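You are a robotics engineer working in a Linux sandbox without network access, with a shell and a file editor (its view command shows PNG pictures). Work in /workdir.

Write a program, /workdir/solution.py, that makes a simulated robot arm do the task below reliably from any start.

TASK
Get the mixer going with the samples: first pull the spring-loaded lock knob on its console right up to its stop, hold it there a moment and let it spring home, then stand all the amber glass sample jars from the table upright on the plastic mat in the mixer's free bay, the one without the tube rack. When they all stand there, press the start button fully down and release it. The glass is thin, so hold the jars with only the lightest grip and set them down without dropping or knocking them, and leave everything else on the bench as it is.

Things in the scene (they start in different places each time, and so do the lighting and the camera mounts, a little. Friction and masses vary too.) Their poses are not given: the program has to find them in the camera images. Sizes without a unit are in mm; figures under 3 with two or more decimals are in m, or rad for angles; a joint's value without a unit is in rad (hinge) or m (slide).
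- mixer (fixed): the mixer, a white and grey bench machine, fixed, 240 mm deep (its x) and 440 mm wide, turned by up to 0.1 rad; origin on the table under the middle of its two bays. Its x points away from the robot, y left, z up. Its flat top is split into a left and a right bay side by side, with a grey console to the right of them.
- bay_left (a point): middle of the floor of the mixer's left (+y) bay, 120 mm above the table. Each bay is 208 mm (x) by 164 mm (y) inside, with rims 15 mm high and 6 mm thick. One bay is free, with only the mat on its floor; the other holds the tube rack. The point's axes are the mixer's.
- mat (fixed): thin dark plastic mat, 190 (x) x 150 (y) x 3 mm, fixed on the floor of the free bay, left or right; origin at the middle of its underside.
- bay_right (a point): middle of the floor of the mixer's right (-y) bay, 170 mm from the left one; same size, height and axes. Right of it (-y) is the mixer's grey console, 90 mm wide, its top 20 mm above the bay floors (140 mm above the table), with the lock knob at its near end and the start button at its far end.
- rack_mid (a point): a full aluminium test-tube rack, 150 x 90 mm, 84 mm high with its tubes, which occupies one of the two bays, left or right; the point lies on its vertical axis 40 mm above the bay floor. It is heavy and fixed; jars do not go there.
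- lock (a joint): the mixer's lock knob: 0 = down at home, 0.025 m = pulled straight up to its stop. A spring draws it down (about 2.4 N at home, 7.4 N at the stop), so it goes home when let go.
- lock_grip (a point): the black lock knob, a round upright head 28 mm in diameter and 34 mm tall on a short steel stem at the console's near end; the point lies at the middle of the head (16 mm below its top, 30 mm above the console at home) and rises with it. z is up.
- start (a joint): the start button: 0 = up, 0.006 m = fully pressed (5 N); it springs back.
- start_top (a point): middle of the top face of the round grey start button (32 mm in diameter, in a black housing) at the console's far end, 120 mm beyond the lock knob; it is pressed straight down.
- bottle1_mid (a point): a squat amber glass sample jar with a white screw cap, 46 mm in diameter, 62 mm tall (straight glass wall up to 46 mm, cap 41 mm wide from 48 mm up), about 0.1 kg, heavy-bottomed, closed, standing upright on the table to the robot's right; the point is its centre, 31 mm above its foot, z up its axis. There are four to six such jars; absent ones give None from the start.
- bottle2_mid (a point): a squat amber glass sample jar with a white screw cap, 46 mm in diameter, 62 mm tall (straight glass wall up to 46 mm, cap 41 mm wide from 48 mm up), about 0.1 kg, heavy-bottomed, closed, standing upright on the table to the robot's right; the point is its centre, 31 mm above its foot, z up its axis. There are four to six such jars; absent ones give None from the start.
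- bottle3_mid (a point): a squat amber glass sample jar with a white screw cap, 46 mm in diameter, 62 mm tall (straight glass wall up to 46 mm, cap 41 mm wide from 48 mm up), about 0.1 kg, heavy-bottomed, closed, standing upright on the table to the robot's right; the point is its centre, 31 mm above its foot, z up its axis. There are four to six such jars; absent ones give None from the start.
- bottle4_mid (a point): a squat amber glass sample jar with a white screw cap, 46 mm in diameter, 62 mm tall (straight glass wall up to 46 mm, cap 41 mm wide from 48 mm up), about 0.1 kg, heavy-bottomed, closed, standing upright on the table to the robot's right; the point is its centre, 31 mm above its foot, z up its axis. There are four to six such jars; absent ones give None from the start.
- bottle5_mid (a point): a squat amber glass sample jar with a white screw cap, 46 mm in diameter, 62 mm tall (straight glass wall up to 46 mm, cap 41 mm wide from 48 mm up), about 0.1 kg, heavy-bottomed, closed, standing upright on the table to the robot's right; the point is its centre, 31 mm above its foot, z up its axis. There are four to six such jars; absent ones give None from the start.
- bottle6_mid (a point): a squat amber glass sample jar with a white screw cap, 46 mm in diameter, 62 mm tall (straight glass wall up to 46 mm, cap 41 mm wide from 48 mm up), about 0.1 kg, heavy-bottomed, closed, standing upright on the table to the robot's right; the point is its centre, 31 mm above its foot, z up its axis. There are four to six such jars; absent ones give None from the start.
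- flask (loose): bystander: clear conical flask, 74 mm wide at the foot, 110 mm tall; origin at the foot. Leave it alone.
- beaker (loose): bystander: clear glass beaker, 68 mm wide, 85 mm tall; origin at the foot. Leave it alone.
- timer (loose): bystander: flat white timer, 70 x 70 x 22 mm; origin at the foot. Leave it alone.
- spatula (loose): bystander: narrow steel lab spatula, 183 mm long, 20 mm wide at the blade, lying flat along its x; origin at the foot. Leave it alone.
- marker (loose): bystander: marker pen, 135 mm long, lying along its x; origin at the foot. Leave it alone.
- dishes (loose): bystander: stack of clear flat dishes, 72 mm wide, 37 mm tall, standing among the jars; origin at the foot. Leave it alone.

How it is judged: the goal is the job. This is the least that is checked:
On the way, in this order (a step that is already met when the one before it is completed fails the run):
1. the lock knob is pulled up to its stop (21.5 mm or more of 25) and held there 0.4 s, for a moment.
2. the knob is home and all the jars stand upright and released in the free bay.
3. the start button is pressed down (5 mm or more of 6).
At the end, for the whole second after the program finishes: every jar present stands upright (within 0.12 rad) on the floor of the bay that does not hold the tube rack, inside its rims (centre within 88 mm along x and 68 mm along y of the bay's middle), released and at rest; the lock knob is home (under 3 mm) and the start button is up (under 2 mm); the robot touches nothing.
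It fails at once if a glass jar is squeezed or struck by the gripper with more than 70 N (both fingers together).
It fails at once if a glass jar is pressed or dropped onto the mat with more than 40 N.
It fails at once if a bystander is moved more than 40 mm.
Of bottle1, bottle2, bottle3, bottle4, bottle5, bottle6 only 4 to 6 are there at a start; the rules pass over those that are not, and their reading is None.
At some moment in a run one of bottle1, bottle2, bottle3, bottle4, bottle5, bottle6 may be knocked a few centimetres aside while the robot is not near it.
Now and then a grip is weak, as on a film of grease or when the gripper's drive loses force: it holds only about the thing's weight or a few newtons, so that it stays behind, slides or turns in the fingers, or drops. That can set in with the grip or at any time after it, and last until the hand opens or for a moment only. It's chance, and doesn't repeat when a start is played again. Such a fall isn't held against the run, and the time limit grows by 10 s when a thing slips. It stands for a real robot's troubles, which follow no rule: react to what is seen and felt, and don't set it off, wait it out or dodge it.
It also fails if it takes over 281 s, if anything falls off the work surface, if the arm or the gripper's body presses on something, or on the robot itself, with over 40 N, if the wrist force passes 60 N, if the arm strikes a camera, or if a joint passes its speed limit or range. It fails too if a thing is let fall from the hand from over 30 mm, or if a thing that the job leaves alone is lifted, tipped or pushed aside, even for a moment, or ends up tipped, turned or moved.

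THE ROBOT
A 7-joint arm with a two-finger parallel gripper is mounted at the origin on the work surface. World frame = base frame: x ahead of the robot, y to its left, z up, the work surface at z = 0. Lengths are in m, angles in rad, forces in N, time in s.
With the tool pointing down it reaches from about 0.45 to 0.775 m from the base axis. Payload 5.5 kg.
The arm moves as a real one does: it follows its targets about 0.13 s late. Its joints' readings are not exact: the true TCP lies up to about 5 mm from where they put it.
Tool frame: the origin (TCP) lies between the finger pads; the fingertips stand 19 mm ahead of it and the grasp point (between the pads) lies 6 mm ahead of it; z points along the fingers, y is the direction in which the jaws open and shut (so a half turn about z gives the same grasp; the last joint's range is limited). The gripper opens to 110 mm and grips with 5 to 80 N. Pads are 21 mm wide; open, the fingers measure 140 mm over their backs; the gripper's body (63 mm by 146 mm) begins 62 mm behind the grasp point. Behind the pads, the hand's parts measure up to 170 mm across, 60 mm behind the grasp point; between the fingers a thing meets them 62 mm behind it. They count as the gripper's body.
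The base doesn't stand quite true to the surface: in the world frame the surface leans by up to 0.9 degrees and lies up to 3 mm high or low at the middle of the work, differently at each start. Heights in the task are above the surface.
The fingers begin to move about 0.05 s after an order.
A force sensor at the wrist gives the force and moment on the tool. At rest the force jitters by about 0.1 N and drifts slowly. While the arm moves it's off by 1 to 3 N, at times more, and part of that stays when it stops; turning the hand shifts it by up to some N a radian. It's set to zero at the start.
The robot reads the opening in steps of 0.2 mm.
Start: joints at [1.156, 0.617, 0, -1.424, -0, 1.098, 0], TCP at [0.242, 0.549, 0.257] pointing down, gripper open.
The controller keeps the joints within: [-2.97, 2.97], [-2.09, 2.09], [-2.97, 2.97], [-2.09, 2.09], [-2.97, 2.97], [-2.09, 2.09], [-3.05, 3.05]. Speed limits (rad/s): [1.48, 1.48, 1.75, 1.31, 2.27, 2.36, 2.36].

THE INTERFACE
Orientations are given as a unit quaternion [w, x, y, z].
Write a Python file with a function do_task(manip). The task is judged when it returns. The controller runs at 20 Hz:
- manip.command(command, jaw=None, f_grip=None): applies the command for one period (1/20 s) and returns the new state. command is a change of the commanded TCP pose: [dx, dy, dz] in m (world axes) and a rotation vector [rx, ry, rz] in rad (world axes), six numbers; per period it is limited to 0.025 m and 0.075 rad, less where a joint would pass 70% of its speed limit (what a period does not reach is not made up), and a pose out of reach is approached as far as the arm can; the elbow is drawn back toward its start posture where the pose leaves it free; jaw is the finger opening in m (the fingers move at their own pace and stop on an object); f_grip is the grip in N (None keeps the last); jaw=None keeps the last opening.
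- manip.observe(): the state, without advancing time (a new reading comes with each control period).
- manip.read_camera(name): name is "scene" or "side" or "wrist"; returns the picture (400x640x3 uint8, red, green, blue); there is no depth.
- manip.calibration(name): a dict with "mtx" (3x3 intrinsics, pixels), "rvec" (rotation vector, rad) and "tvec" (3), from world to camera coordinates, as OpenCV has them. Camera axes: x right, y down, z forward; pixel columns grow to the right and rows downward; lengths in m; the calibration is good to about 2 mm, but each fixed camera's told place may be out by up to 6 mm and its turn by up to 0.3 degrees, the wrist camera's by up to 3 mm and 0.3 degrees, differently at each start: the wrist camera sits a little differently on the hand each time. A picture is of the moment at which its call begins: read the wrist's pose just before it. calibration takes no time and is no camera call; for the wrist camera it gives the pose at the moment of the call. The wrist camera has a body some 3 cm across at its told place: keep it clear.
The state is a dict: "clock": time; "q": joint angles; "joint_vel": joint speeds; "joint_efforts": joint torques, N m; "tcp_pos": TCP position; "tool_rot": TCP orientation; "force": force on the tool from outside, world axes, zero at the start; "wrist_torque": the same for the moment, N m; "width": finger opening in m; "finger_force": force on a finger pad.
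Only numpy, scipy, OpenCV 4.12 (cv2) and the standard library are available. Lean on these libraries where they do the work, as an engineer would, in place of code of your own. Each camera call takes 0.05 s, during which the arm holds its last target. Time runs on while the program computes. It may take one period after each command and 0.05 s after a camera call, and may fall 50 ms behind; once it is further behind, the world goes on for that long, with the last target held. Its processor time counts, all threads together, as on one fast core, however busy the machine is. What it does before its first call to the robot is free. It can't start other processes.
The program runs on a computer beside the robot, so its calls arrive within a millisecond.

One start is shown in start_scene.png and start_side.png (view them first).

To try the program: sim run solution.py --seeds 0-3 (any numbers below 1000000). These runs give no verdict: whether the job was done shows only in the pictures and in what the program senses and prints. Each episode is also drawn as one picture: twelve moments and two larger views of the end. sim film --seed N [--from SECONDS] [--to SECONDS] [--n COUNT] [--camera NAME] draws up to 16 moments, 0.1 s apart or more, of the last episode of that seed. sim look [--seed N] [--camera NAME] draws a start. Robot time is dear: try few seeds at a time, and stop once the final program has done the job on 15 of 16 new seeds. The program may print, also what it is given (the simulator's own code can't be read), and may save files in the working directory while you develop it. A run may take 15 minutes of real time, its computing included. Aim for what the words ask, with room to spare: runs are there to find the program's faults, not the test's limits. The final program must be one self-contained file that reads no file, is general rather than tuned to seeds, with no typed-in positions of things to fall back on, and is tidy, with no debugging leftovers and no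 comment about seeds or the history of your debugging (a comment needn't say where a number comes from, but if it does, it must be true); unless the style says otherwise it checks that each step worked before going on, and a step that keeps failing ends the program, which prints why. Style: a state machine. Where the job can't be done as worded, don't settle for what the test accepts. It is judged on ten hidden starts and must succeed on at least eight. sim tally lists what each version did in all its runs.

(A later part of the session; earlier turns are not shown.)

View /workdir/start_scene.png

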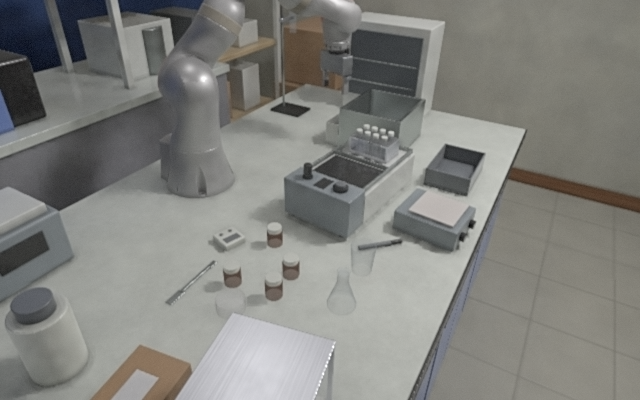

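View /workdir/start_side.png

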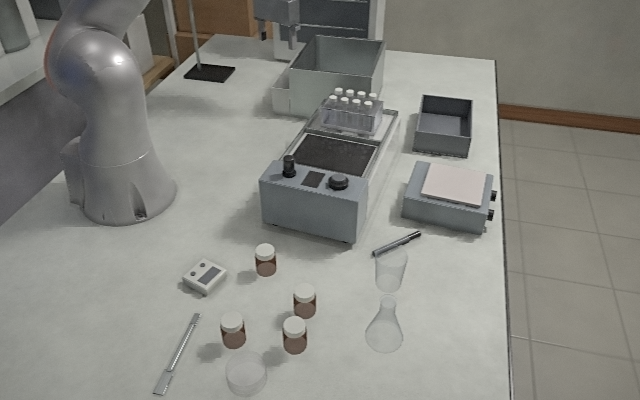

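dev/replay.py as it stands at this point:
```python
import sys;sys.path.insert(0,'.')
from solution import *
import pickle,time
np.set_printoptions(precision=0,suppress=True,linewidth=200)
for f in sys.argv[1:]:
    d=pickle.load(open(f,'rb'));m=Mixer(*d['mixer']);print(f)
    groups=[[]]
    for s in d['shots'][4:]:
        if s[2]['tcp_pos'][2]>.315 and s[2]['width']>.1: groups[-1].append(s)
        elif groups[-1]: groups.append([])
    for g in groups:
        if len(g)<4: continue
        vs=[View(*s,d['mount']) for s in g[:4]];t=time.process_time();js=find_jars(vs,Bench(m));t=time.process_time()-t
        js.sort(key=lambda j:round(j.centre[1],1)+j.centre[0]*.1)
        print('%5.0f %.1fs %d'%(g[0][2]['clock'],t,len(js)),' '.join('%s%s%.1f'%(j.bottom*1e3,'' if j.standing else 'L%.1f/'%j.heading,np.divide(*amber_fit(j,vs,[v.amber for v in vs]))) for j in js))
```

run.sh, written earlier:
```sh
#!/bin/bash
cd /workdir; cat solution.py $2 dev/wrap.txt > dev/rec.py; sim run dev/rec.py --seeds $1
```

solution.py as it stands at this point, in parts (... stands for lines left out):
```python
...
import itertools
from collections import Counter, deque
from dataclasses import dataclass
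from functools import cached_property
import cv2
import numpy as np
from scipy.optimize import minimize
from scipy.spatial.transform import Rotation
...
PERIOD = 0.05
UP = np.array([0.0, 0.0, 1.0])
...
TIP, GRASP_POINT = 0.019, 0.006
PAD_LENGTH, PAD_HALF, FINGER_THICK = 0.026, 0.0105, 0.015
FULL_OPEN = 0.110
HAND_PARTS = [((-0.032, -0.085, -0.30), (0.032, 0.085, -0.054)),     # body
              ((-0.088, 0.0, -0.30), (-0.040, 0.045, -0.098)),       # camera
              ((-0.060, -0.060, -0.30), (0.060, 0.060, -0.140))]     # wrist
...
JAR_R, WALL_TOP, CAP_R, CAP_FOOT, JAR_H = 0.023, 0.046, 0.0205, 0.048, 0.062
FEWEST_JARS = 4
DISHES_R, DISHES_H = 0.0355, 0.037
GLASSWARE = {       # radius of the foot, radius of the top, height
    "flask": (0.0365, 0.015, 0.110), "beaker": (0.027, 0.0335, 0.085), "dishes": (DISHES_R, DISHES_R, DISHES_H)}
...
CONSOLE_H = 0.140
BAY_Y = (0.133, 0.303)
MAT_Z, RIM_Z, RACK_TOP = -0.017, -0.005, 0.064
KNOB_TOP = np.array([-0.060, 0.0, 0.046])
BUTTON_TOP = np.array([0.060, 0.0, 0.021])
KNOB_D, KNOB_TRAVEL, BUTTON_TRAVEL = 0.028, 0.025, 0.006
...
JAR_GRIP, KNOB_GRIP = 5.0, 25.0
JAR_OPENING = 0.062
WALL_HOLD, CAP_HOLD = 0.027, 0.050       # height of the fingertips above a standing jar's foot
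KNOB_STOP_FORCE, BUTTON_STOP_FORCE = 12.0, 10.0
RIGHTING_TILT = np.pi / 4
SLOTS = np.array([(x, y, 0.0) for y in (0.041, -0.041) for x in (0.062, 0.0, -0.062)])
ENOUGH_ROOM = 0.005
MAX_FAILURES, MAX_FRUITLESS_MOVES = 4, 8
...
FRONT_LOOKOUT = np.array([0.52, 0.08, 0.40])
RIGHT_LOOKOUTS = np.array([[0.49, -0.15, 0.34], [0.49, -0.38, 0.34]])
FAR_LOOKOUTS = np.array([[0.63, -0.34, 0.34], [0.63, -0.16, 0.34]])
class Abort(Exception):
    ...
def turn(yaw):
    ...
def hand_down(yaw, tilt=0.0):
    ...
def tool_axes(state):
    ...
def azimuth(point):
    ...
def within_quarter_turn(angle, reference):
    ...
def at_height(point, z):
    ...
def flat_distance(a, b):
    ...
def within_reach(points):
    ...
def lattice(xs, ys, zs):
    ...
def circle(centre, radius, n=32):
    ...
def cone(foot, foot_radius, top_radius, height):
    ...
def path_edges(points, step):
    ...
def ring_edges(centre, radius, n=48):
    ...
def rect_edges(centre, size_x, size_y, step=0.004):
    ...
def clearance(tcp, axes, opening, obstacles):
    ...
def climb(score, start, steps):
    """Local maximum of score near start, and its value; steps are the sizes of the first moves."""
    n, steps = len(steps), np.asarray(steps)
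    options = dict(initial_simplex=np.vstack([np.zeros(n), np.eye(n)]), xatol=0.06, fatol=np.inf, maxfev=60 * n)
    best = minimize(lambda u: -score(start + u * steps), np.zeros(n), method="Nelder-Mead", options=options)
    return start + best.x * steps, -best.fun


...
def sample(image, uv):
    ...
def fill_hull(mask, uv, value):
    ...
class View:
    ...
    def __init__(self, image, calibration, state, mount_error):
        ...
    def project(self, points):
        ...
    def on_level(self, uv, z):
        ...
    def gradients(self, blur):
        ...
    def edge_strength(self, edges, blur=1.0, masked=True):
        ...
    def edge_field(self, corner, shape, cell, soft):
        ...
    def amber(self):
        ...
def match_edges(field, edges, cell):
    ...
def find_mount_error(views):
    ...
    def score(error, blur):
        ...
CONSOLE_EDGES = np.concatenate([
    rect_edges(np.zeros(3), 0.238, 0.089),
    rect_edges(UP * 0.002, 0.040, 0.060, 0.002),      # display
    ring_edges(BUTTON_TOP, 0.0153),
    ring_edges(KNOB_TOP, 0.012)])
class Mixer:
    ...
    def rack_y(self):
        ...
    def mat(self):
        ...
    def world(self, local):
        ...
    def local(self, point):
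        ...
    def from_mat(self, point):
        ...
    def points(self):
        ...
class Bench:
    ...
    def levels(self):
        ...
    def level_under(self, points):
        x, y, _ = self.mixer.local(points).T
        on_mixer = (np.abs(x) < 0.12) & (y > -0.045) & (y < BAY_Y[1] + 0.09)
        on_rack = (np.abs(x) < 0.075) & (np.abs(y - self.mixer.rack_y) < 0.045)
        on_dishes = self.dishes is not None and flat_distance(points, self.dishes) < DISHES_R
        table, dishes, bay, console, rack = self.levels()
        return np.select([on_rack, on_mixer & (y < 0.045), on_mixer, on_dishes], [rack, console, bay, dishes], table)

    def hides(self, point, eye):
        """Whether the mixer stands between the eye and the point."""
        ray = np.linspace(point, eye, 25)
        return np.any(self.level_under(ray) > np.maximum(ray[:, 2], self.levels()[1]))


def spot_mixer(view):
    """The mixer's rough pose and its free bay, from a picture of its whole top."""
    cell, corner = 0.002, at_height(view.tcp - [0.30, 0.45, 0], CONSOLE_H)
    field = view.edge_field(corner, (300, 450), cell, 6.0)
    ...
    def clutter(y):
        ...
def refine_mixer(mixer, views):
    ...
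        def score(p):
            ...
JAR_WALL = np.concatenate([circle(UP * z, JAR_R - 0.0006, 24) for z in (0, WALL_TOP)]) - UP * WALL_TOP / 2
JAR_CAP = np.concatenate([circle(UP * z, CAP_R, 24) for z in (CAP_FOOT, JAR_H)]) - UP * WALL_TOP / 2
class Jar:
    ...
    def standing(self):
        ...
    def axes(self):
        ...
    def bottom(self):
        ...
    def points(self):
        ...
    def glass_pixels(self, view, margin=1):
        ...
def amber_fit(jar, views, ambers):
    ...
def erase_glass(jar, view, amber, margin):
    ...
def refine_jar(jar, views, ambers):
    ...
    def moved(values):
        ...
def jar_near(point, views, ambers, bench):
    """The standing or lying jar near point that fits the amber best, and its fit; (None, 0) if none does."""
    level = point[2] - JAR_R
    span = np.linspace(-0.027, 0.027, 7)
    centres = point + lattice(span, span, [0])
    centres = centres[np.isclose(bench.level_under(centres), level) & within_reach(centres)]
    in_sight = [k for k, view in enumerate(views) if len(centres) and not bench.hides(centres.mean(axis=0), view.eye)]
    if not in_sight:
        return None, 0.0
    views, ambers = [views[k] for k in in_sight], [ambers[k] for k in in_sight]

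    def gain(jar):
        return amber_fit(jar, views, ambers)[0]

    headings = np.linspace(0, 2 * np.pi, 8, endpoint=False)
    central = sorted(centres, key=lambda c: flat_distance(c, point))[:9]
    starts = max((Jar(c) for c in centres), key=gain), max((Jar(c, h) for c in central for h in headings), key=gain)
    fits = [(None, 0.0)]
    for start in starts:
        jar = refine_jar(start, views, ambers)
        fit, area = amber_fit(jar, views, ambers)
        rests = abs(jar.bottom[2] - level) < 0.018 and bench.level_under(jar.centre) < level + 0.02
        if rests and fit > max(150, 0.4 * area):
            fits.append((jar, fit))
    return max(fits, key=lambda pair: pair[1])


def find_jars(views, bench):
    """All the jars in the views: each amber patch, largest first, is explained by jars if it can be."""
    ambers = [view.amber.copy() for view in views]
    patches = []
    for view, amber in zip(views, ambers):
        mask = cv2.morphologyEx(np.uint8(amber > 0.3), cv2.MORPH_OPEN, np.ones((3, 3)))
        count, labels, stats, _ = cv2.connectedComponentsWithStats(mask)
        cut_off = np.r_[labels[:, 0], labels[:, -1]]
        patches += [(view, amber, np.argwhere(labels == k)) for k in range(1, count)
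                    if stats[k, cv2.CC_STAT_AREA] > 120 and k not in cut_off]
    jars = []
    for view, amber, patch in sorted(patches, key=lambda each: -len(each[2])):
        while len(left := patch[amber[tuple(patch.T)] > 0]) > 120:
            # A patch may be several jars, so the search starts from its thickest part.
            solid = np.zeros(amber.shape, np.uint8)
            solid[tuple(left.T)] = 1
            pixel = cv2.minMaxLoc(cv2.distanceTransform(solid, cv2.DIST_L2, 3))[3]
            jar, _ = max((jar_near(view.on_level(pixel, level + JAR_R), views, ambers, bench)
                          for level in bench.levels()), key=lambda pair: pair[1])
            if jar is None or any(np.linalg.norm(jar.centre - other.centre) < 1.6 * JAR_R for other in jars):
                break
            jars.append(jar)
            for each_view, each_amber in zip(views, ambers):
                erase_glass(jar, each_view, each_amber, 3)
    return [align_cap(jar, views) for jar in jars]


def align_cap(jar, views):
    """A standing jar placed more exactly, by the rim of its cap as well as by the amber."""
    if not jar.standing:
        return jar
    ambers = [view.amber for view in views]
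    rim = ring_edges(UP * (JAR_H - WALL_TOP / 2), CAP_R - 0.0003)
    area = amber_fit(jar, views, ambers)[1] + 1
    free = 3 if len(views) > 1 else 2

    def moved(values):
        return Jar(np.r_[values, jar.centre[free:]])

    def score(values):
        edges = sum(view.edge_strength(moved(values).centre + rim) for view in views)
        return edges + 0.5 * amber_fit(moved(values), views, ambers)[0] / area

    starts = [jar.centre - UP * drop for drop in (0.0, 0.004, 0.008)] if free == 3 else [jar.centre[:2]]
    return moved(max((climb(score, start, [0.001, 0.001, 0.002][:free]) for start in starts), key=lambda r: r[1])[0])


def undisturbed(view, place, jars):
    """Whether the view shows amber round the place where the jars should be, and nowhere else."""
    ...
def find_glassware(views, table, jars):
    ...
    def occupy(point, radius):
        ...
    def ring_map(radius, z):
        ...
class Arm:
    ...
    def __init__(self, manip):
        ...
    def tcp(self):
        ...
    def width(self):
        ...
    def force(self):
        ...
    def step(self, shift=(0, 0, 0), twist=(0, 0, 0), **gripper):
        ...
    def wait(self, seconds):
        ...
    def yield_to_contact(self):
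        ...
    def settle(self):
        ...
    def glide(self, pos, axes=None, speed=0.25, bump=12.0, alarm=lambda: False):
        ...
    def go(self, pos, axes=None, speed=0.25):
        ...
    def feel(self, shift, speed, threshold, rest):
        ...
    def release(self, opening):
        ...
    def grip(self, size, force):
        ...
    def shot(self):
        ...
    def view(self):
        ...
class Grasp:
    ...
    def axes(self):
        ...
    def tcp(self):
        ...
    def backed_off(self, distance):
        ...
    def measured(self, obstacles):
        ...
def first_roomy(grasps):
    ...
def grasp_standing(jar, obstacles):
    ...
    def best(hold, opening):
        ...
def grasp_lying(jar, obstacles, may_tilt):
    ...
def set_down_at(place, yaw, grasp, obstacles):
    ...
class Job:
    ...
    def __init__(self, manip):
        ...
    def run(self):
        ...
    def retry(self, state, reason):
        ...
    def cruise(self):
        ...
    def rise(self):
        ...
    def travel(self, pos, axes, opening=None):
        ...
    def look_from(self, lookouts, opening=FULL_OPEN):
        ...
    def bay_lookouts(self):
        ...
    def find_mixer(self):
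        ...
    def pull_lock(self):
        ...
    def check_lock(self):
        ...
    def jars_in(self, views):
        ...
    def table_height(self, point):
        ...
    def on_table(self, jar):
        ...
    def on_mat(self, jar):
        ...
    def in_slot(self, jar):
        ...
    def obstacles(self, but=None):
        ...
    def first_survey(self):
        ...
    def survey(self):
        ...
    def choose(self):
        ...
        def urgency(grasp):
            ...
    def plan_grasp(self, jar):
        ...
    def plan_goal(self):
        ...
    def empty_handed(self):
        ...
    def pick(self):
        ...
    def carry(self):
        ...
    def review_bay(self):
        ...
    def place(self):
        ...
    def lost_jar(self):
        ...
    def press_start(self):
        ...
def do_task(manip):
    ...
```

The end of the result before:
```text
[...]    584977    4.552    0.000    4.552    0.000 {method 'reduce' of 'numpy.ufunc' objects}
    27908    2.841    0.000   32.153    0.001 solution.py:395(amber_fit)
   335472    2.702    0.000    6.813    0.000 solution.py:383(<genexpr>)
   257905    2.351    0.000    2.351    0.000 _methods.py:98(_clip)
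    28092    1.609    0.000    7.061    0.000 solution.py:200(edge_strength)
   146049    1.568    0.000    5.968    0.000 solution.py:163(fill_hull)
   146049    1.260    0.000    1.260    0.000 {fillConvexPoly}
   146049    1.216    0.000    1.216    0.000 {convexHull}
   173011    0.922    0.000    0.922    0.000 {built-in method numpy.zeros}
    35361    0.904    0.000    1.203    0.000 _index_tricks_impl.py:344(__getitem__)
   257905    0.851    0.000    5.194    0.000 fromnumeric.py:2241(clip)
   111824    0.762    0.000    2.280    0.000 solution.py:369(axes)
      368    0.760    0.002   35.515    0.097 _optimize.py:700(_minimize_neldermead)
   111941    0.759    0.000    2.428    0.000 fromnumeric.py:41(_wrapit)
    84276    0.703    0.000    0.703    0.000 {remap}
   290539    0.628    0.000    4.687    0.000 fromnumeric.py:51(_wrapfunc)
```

```bash
cd /workdir; python3 - <<'E'
s=open('solution.py').read()
def rep(a,b,n=1):
    global s
    assert s.count(a)==n,(a,s.count(a))
    s=s.replace(a,b)
rep('''    def hides(self, point, eye):
        """Whether the mixer stands between the eye and the point."""
        ray = np.linspace(point, eye, 25)
        return np.any(self.level_under(ray) > np.maximum(ray[:, 2], self.levels()[1]))
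''','''    def in_sight(self, point, view):
        """Whether the point is in or near the picture, and not behind the mixer."""
        uv, ray = view.project(point), np.linspace(point, view.eye, 25)
        return (np.all((uv > -20) & (uv < np.add(view.clear.shape[::-1], 20)))
                and np.all(self.level_under(ray) <= np.maximum(ray[:, 2], self.levels()[1])))
''')
rep("if len(centres) and not bench.hides(centres.mean(axis=0), view.eye)]","if len(centres) and bench.in_sight(centres[0], view)]")
rep('''within_reach(centres)]
''','''within_reach(centres)]
    centres = centres[np.argsort(flat_distance(centres, point))]
''')
rep('''    central = sorted(centres, key=lambda c: flat_distance(c, point))[:9]
    starts = max((Jar(c) for c in centres), key=gain), max((Jar(c, h) for c in central for h in headings), key=gain)
''','''    starts = (max((Jar(c) for c in centres), key=gain),
              max((Jar(c, h) for c in centres[:9] for h in headings), key=gain))
''')
rep("return [align_cap(jar, views) for jar in jars]","return [align_cap(jar, [view for view in views if bench.in_sight(jar.centre, view)]) for jar in jars]")
rep("    if not jar.standing:\n        return jar\n","    if not (jar.standing and views):\n        return jar\n")
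rep("xatol=0.06","xatol=0.1")
rep("for drop in (0.0, 0.004, 0.008)]","for drop in (0.001, 0.006)]")
open('solution.py','w').write(s)
E
python3 dev/replay.py data/r_21799767.pkl;  dev/run.sh 5,1,2,3 > o.txt; cat o.txt | grep -v '^           \[' | cut -c1-200
```

```text
data/r_21799767.pkl
   22 4.7s 6 [ 504. -441.    4.]0.8 [ 565. -357.    3.]0.7 [ 424. -343.    6.]0.7 [ 565. -253.    2.]0.7 [ 440. -164.    5.]0.7 [ 440. -248.    5.]0.7
   48 2.7s 6 [ 504. -440.    5.]0.8 [ 565. -357.    3.]0.7 [ 424. -343.    6.]0.8 [ 566. -252.    3.]0.8 [ 441. -248.    5.]0.8 [455. 188. 126.]1.0
   66 2.3s 6 [ 504. -440.    5.]0.8 [ 565. -357.    3.]0.7 [ 424. -343.    5.]0.8 [ 565. -252.    2.]0.8 [ 441. -248.    5.]0.8 [455. 188. 126.]1.0
   90 2.7s 6 [ 504. -440.    5.]0.8 [ 565. -357.    3.]0.7 [ 424. -343.    6.]0.8 [ 565. -252.    3.]0.8 [463. 107. 127.]1.0 [454. 202. 126.]0.9
  117 2.4s 6 [ 504. -440.    5.]0.8 [ 565. -357.    3.]0.7 [ 566. -252.    2.]0.8 [463. 107. 127.]1.0 [454. 202. 125.]0.9 [517. 194. 125.]1.0
  147 2.9s 6 [ 504. -440.    5.]0.8 [ 565. -252.    2.]0.7 [463. 107. 127.]1.0 [525. 113. 126.]1.0 [454. 202. 126.]0.9 [516. 209. 125.]1.0
  173 4.5s 6 [ 566. -252.    3.]0.8 [463. 107. 127.]1.0 [525. 113. 126.]1.0 [454. 202. 126.]0.9 [516. 208. 125.]1.0 [579. 201. 124.]1.0
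  198 3.5s 6 [463. 107. 127.]1.0 [525. 113. 126.]1.0 [587. 119. 125.]1.0 [454. 202. 126.]0.9 [516. 209. 125.]1.0 [578. 209. 124.]1.0
seed 5: ran (165.12 s, 5.22 s of it while the program computed)
  peaks (forces smoothed over 0.04 s; joint_speed as a share of its limit): {'wrist_N': 25.92, 'joint_speed': 0.69}
  printed:
       0.0 s  find_mixer
    Mixer(origin=array([0.52140406, 0.02137034, 0.14069273]), yaw=np.float64(-0.0396711030040455), free_y=0.303) 0.6555144095004145 [ 0.00030293  0.00090007 -0.00173628]
       6.2 s  pull_lock
    knob [  6.   -9.1 -23.7] 0.025299972633879647 0.02745
      15.8 s  check_lock
    home 0.6347281291437271 0.16816815937888815
      17.6 s  first_survey
    beaker 1.4029939 [ 0.723 -0.121 -0.004]
    dishes 1.2496921 [ 0.444 -0.157 -0.004]
    flask 1.0414844 [ 0.707 -0.292 -0.004]
      22.6 s  choose
    plan [ 0.554 -0.163 -0.002] yaw 0.00 tilt 0.00 depth 0.023 open 0.062 room 0.052 | [0.597 0.363 0.124] yaw -0.04 tilt -0.00 depth 0.023 open 0.060 room 0.015 |
      22.6 s  pick
    pick [ 0.0007 -0.0001  0.    ] None 1084.7109 1261.0
      29.8 s  carry
      30.4 s  lost_jar
              a jar slipped from the fingers
      30.8 s  survey
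      37.9 s  choose
    plan [ 0.552 -0.164 -0.003] yaw 0.00 tilt 0.00 depth 0.023 open 0.062 room 0.053 | [0.597 0.363 0.124] yaw -0.04 tilt -0.00 depth 0.023 open 0.060 room 0.015 |
      37.9 s  pick
    pick [0.0002 0.0003 0.    ] None 1124.4597 1272.0
      46.1 s  carry
      51.2 s  place
    place True [0.     0.0001 0.0029] [-1.3 -0.5  7.8] 0.04545
      55.0 s  survey
      66.0 s  choose
    plan [0.613 0.326 0.125] yaw 0.00 tilt 0.00 depth 0.023 open 0.062 room 0.021 | [0.597 0.363 0.124] yaw -0.04 tilt -0.00 depth 0.023 open 0.060 room 0.015 |
      66.0 s  pick
    pick [-0.0001 -0.0003  0.    ] None 1216.5657 1282.0
      73.3 s  carry
      74.8 s  place
    place True [-0.      0.0001  0.0021] [-0.2 -0.4  3.1] 0.045675
      78.6 s  survey
      85.3 s  choose
    plan [ 0.429 -0.248 -0.003] yaw 0.52 tilt 0.00 depth 0.023 open 0.062 room 0.020 | [0.535 0.365 0.124] yaw -0.04 tilt -0.00 depth 0.023 open 0.060 room 0.015 |
      85.3 s  pick
    pick [ 0.0005 -0.0002  0.    ] None 1187.6461 1262.0
      92.5 s  carry
      98.2 s  place
    place True [0.0001 0.0001 0.0035] [-1.1 -0.1  7.1] 0.04545
     101.8 s  survey
     108.3 s  choose
    plan [ 0.552 -0.352 -0.004] yaw 0.00 tilt 0.00 depth 0.023 open 0.062 room 0.039 | [0.473 0.368 0.124] yaw -0.04 tilt -0.00 depth 0.023 open 0.060 room 0.015 |
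     108.3 s  pick
    pick [ 0.002  -0.0019  0.    ] None 1110.0829 1247.0
     115.0 s  carry
     121.3 s  place
    place True [-0.      0.0001  0.004 ] [-0.5  0.   3.1] 0.045899999999999996
     124.8 s  survey
     131.4 s  choose
    plan [ 0.491 -0.445 -0.005] yaw 0.00 tilt 0.00 depth 0.023 open 0.062 room 0.156 | [0.594 0.281 0.124] yaw -0.04 tilt -0.00 depth 0.023 open 0.060 room 0.013 |
     131.4 s  pick
    pick [ 0.0007 -0.001   0.    ] None 1172.4387 1272.0
     137.9 s  carry
     144.3 s  place
    place True [0.     0.0001 0.0034] [-1.3  0.1  5.3] 0.045899999999999996
     147.9 s  survey
     154.6 s  choose
     154.6 s  press_start
    button 0.00043085010948679114 [-5.7  0.8 18.8] 0.006178254839684011
    Done.
    data/r_21934763.pkl
seed 1: ran (184.02 s, 9.22 s of it while the program computed)
  peaks (forces smoothed over 0.04 s; joint_speed as a share of its limit): {'wrist_N': 23.44, 'joint_speed': 0.68}
  printed:
       0.0 s  find_mixer
    Mixer(origin=array([0.53983211, 0.03105313, 0.13818916]), yaw=np.float64(0.10236190339145727), free_y=0.133) 0.6542591075198579 [-0.00273048 -0.00166057  0.00015849]
       6.2 s  pull_lock
    knob [  7.8   7.4 -20.9] 0.02524142223347703 0.027674999999999998
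      15.5 s  check_lock
    home 0.5573463215003324 0.17012658378401987
      17.3 s  first_survey
    beaker 1.2681737 [ 0.696 -0.104  0.001]
    flask 1.0817822 [ 0.705 -0.264  0.001]
    dishes 1.0584652 [ 0.428 -0.255  0.001]
      22.4 s  choose
    plan [ 0.552 -0.172 -0.001] yaw -0.35 tilt 0.00 depth 0.023 open 0.062 room 0.015 | [0.584 0.21  0.121] yaw 0.10 tilt -0.00 depth 0.023 open 0.060 room 0.015 |
      22.4 s  pick
    pick [ 0.0005 -0.0013  0.    ] None 1094.2285 1327.0
      30.0 s  carry
      34.2 s  place
    place True [ 0.      0.0001 -0.0002] [-0.3 -1.2  6.2] 0.045899999999999996
      38.2 s  survey
      49.3 s  choose
    plan [ 0.442 -0.171  0.001] yaw 0.70 tilt 0.00 depth 0.023 open 0.062 room 0.020 | [0.522 0.204 0.121] yaw 0.10 tilt -0.00 depth 0.023 open 0.060 room 0.015 |
      49.3 s  pick
    pick [-0.0008 -0.0008  0.    ] None 1237.864 1346.0
      58.0 s  carry
      62.1 s  place
    place True [0.0001 0.0001 0.0013] [-0.4  1.2  5.6] 0.04545
      65.9 s  survey
      71.9 s  choose
    plan [ 0.56  -0.254 -0.001] yaw 0.52 tilt 0.00 depth 0.023 open 0.062 room 0.018 | [0.46  0.198 0.121] yaw 0.10 tilt -0.00 depth 0.023 open 0.060 room 0.015 |
      71.9 s  pick
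    pick [ 0.0009 -0.0012  0.    ] None 1140.649 1339.0
      79.0 s  carry
      83.6 s  place
    place True [0.     0.0001 0.0017] [-0.8  0.8  6.6] 0.045675
      87.4 s  survey
      93.5 s  choose
    plan [ 0.526 -0.288  0.   ] yaw 0.00 tilt 0.00 depth 0.023 open 0.062 room 0.044 | [0.592 0.129 0.121] yaw 0.10 tilt -0.00 depth 0.023 open 0.060 room 0.010 |
      93.5 s  pick
    pick [ 0.0002 -0.0014  0.    ] None 1112.814 1343.0
     100.5 s  carry
     101.0 s  lost_jar
              a jar slipped from the fingers
     101.4 s  survey
     107.6 s  choose
    plan [ 0.526 -0.288  0.   ] yaw 0.00 tilt 0.00 depth 0.023 open 0.062 room 0.044 | [0.592 0.129 0.121] yaw 0.10 tilt -0.00 depth 0.023 open 0.060 room 0.010 |
     107.6 s  pick
    pick [-0.0003 -0.0011  0.    ] None 1145.4376 1355.0
     116.0 s  carry
     120.3 s  place
    place True [0.     0.0001 0.0004] [-1.4 -0.2  8.6] 0.04545
     124.3 s  survey
     130.5 s  choose
    plan [ 0.446 -0.346  0.002] yaw -0.35 tilt 0.00 depth 0.023 open 0.062 room 0.015 | [0.53  0.123 0.121] yaw 0.10 tilt -0.00 depth 0.023 open 0.060 room 0.010 |
     130.5 s  pick
    pick [0.001  0.0003 0.    ] None 1151.759 1309.0
     137.4 s  carry
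     142.0 s  place
    place True [0.     0.     0.0016] [-0.6 -1.   6.1] 0.045899999999999996
     145.8 s  survey
     151.9 s  choose
    plan [ 0.497 -0.436  0.001] yaw 0.00 tilt 0.00 depth 0.023 open 0.062 room 0.092 | [0.469 0.116 0.121] yaw 0.10 tilt -0.00 depth 0.023 open 0.060 room 0.010 |
     151.9 s  pick
    pick [ 0.0009 -0.0011  0.    ] None 1104.8251 1346.0
     158.6 s  carry
     163.8 s  place
    place True [0.     0.     0.0022] [-1.6 -0.3  8.8] 0.045675
     167.4 s  survey
     173.7 s  choose
     173.7 s  press_start
    button 0.001637725017925501 [-6.3 -0.8 17.8] 0.006068716790727208
    Done.
    data/r_21939912.pkl
seed 2: ran (171.99 s, 8.34 s of it while the program computed)
  peaks (forces smoothed over 0.04 s; joint_speed as a share of its limit): {'wrist_N': 22.15, 'joint_speed': 0.7}
  printed:
       0.0 s  find_mixer
    Mixer(origin=array([ 0.49059333, -0.00399162,  0.13942869]), yaw=np.float64(-0.07683585088801695), free_y=0.133) 0.7003461322097057 [-0.00390189  0.00067791 -0.00044575]
       6.3 s  pull_lock
    knob [  5.    0.6 -21.6] 0.025235209282810367 0.02745
      15.5 s  check_lock
    home 0.6233055499419445 0.17617498860694872
      17.3 s  first_survey
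    beaker 1.411649 [ 0.707 -0.101 -0.003]
    dishes 1.2917984 [ 0.557 -0.172 -0.003]
    flask 1.1375301 [ 0.707 -0.289 -0.003]
      22.4 s  choose
    plan [ 0.438 -0.17  -0.001] yaw -0.70 tilt 0.00 depth 0.023 open 0.062 room 0.018 | [0.566 0.165 0.122] yaw -0.08 tilt -0.00 depth 0.023 open 0.060 room 0.015 |
      22.4 s  pick
    pick [0.0005 0.0005 0.    ] None 1251.2355 1341.0
      31.0 s  carry
      34.9 s  place
    place True [0.     0.0001 0.0093] [-1.3 -1.5  6.4] 0.04545
      37.9 s  survey
      43.9 s  choose
    plan [ 0.435 -0.249 -0.002] yaw 0.00 tilt 0.00 depth 0.023 open 0.062 room 0.037 | [0.504 0.169 0.122] yaw -0.08 tilt -0.00 depth 0.023 open 0.060 room 0.015 |
      43.9 s  pick
    pick [0.0005 0.0007 0.    ] None 1273.5465 1351.0
      51.6 s  carry
      56.0 s  place
    place True [0.     0.0001 0.0025] [-1.7 -0.1  9. ] 0.04545
      59.5 s  survey
      65.5 s  choose
    plan [ 0.538 -0.227 -0.003] yaw 1.05 tilt 0.00 depth 0.023 open 0.062 room 0.015 | [0.442 0.174 0.122] yaw -0.08 tilt -0.00 depth 0.023 open 0.060 room 0.015 |
      65.5 s  pick
    pick [0.0008 0.0009 0.    ] None 1076.8962 1342.0
      73.3 s  carry
      77.6 s  place
    place True [0.     0.0001 0.001 ] [-0.9 -1.4  8.1] 0.045675
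      81.5 s  survey
      87.4 s  choose
    plan [ 0.563 -0.344 -0.004] yaw 0.00 tilt 0.00 depth 0.023 open 0.062 room 0.039 | [0.559 0.083 0.122] yaw -0.08 tilt -0.00 depth 0.023 open 0.060 room 0.010 |
      87.4 s  pick
    pick [0.001  0.0012 0.    ] None 1290.8589 1336.0
      94.4 s  carry
      98.8 s  place
    place True [-0.      0.0001  0.001 ] [-0.7 -0.4  5.5] 0.045899999999999996
     102.6 s  survey
     108.8 s  choose
    plan [ 0.426 -0.355 -0.002] yaw 0.00 tilt 0.00 depth 0.023 open 0.062 room 0.042 | [0.498 0.088 0.122] yaw -0.08 tilt -0.00 depth 0.023 open 0.060 room 0.010 |
     108.8 s  pick
    pick [0.0004 0.0007 0.    ] None 1258.0709 1353.0
     115.9 s  carry
     116.4 s  lost_jar
              a jar slipped from the fingers
     116.8 s  survey
     123.1 s  choose
    plan [ 0.424 -0.355 -0.002] yaw 0.00 tilt 0.00 depth 0.023 open 0.062 room 0.043 | [0.498 0.088 0.122] yaw -0.08 tilt -0.00 depth 0.023 open 0.060 room 0.010 |
     123.1 s  pick
    pick [0.0005 0.0009 0.    ] None 1250.6176 1348.0
     131.5 s  carry
     136.0 s  place
    place True [0.     0.0001 0.0025] [-1.3  0.5  8.3] 0.04545
     139.6 s  survey
     145.7 s  choose
    plan [ 0.498 -0.428 -0.003] yaw 0.00 tilt 0.00 depth 0.023 open 0.062 room 0.143 | [0.436 0.092 0.122] yaw -0.08 tilt -0.00 depth 0.023 open 0.060 room 0.010 |
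     145.7 s  pick
    pick [ 0.0012 -0.0001  0.    ] None 1254.8708 1353.0
     152.7 s  carry
              a jar in the bay has moved
     157.7 s  review_bay
     160.1 s  carry
              a jar in the bay has moved
     162.1 s  review_bay
     164.5 s  carry
              a jar in the bay has moved
     166.4 s  review_bay
     168.9 s  carry
    Stopped in carry: a jar in the bay has moved, 4 times.
    data/r_21939187.pkl
seed 3: ran (158.29 s, 6.04 s of it while the program computed)
  peaks (forces smoothed over 0.04 s; joint_speed as a share of its limit): {'wrist_N': 23.71, 'joint_speed': 0.66}
  printed:
       0.0 s  find_mixer
    Mixer(origin=array([ 0.50301972, -0.00595833,  0.13681847]), yaw=np.float64(0.02370933267406877), free_y=0.133) 0.6532223474818419 [-0.00134349  0.00025901  0.00084381]
       6.2 s  pull_lock
    knob [  2.6  -4.2 -23.3] 0.025275422169622586 0.02745
      15.6 s  check_lock
    home 0.5715335123304192 0.17935254022223537
      17.4 s  first_survey
    beaker 1.3920273 [ 0.699 -0.1   -0.004]
    flask 1.1285343 [ 0.71  -0.277 -0.004]
    dishes 1.0025002 [ 0.434 -0.16  -0.004]
      22.4 s  choose
    plan [ 0.555 -0.257 -0.004] yaw 0.00 tilt 0.00 depth 0.023 open 0.062 room 0.027 | [0.561 0.169 0.12 ] yaw 0.02 tilt -0.00 depth 0.023 open 0.060 room 0.015 |
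      22.4 s  pick
    pick [ 0.    -0.001  0.   ] None 1333.2625 1348.0
      30.0 s  carry
      34.4 s  place
    place True [0.     0.0001 0.0122] [-1.6 -0.3 10.5] 0.04545
      37.2 s  survey
      43.3 s  choose
    plan [0.548 0.172 0.122] yaw 0.00 tilt 0.00 depth 0.023 open 0.062 room 0.017 | [0.561 0.169 0.12 ] yaw 0.02 tilt -0.00 depth 0.023 open 0.060 room 0.015 |
      43.3 s  pick
    pick [ 0.0003 -0.0003  0.    ] None 1342.6172 1343.0
      51.3 s  carry
      52.5 s  place
    place True [ 0.0001 -0.      0.0022] [-1.3 -0.6  6.3] 0.045899999999999996
      56.2 s  survey
      62.3 s  choose
    plan [ 0.445 -0.261 -0.004] yaw 0.00 tilt 0.00 depth 0.023 open 0.062 room 0.019 | [0.499 0.168 0.12 ] yaw 0.02 tilt -0.00 depth 0.023 open 0.060 room 0.015 |
      62.3 s  pick
    pick [ 0.0002 -0.0004  0.    ] None 1323.7089 1345.0
      69.4 s  carry
      73.8 s  place
    place True [0.     0.0001 0.0016] [-1.4  0.1  8.1] 0.045899999999999996
      77.6 s  survey
      83.5 s  choose
    plan [ 0.439 -0.349 -0.004] yaw 0.00 tilt 0.00 depth 0.023 open 0.062 room 0.038 | [0.437 0.167 0.12 ] yaw 0.02 tilt -0.00 depth 0.023 open 0.060 room 0.015 |
      83.5 s  pick
    pick [ 0.0006 -0.0004  0.    ] None 1306.4226 1338.0
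      90.3 s  carry
      95.3 s  place
    place True [0.     0.0001 0.001 ] [-1.6  0.1  8.7] 0.04545
      99.1 s  survey
     105.1 s  choose
    plan [ 0.564 -0.353 -0.004] yaw 0.00 tilt 0.00 depth 0.023 open 0.062 room 0.039 | [0.563 0.087 0.12 ] yaw 0.02 tilt -0.00 depth 0.023 open 0.060 room 0.010 |
     105.1 s  pick
    pick [ 0.0007 -0.0011  0.    ] None 1313.0132 1341.0
     111.8 s  carry
     116.3 s  place
    place True [0.     0.0001 0.0007] [-1.6  0.3  7.2] 0.045899999999999996
     120.2 s  survey
     126.4 s  choose
    plan [ 0.5   -0.43  -0.004] yaw 0.00 tilt 0.00 depth 0.023 open 0.062 room 0.152 | [0.501 0.086 0.12 ] yaw 0.02 tilt -0.00 depth 0.023 open 0.060 room 0.010 |
     126.4 s  pick
    pick [ 0.0007 -0.0016  0.    ] None 1326.4354 1346.0
     133.2 s  carry
     138.1 s  place
    place True [0.    0.    0.001] [-1.1  0.5  7.5] 0.045675
     141.9 s  survey
     148.1 s  choose
     148.1 s  press_start
    button 0.0027958233463006577 [-4.  -0.1 16.7] 0.006084446889098594
    Done.
    data/r_21931988.pkl
seed 1 drawn, picture: /workdir/pics/film_15_1.png
seed 2 drawn, picture: /workdir/pics/film_15_2.png
seed 3 drawn, picture: /workdir/pics/film_15_3.png
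seed 5 drawn, picture: /workdir/pics/film_15_5.png
4 run
```

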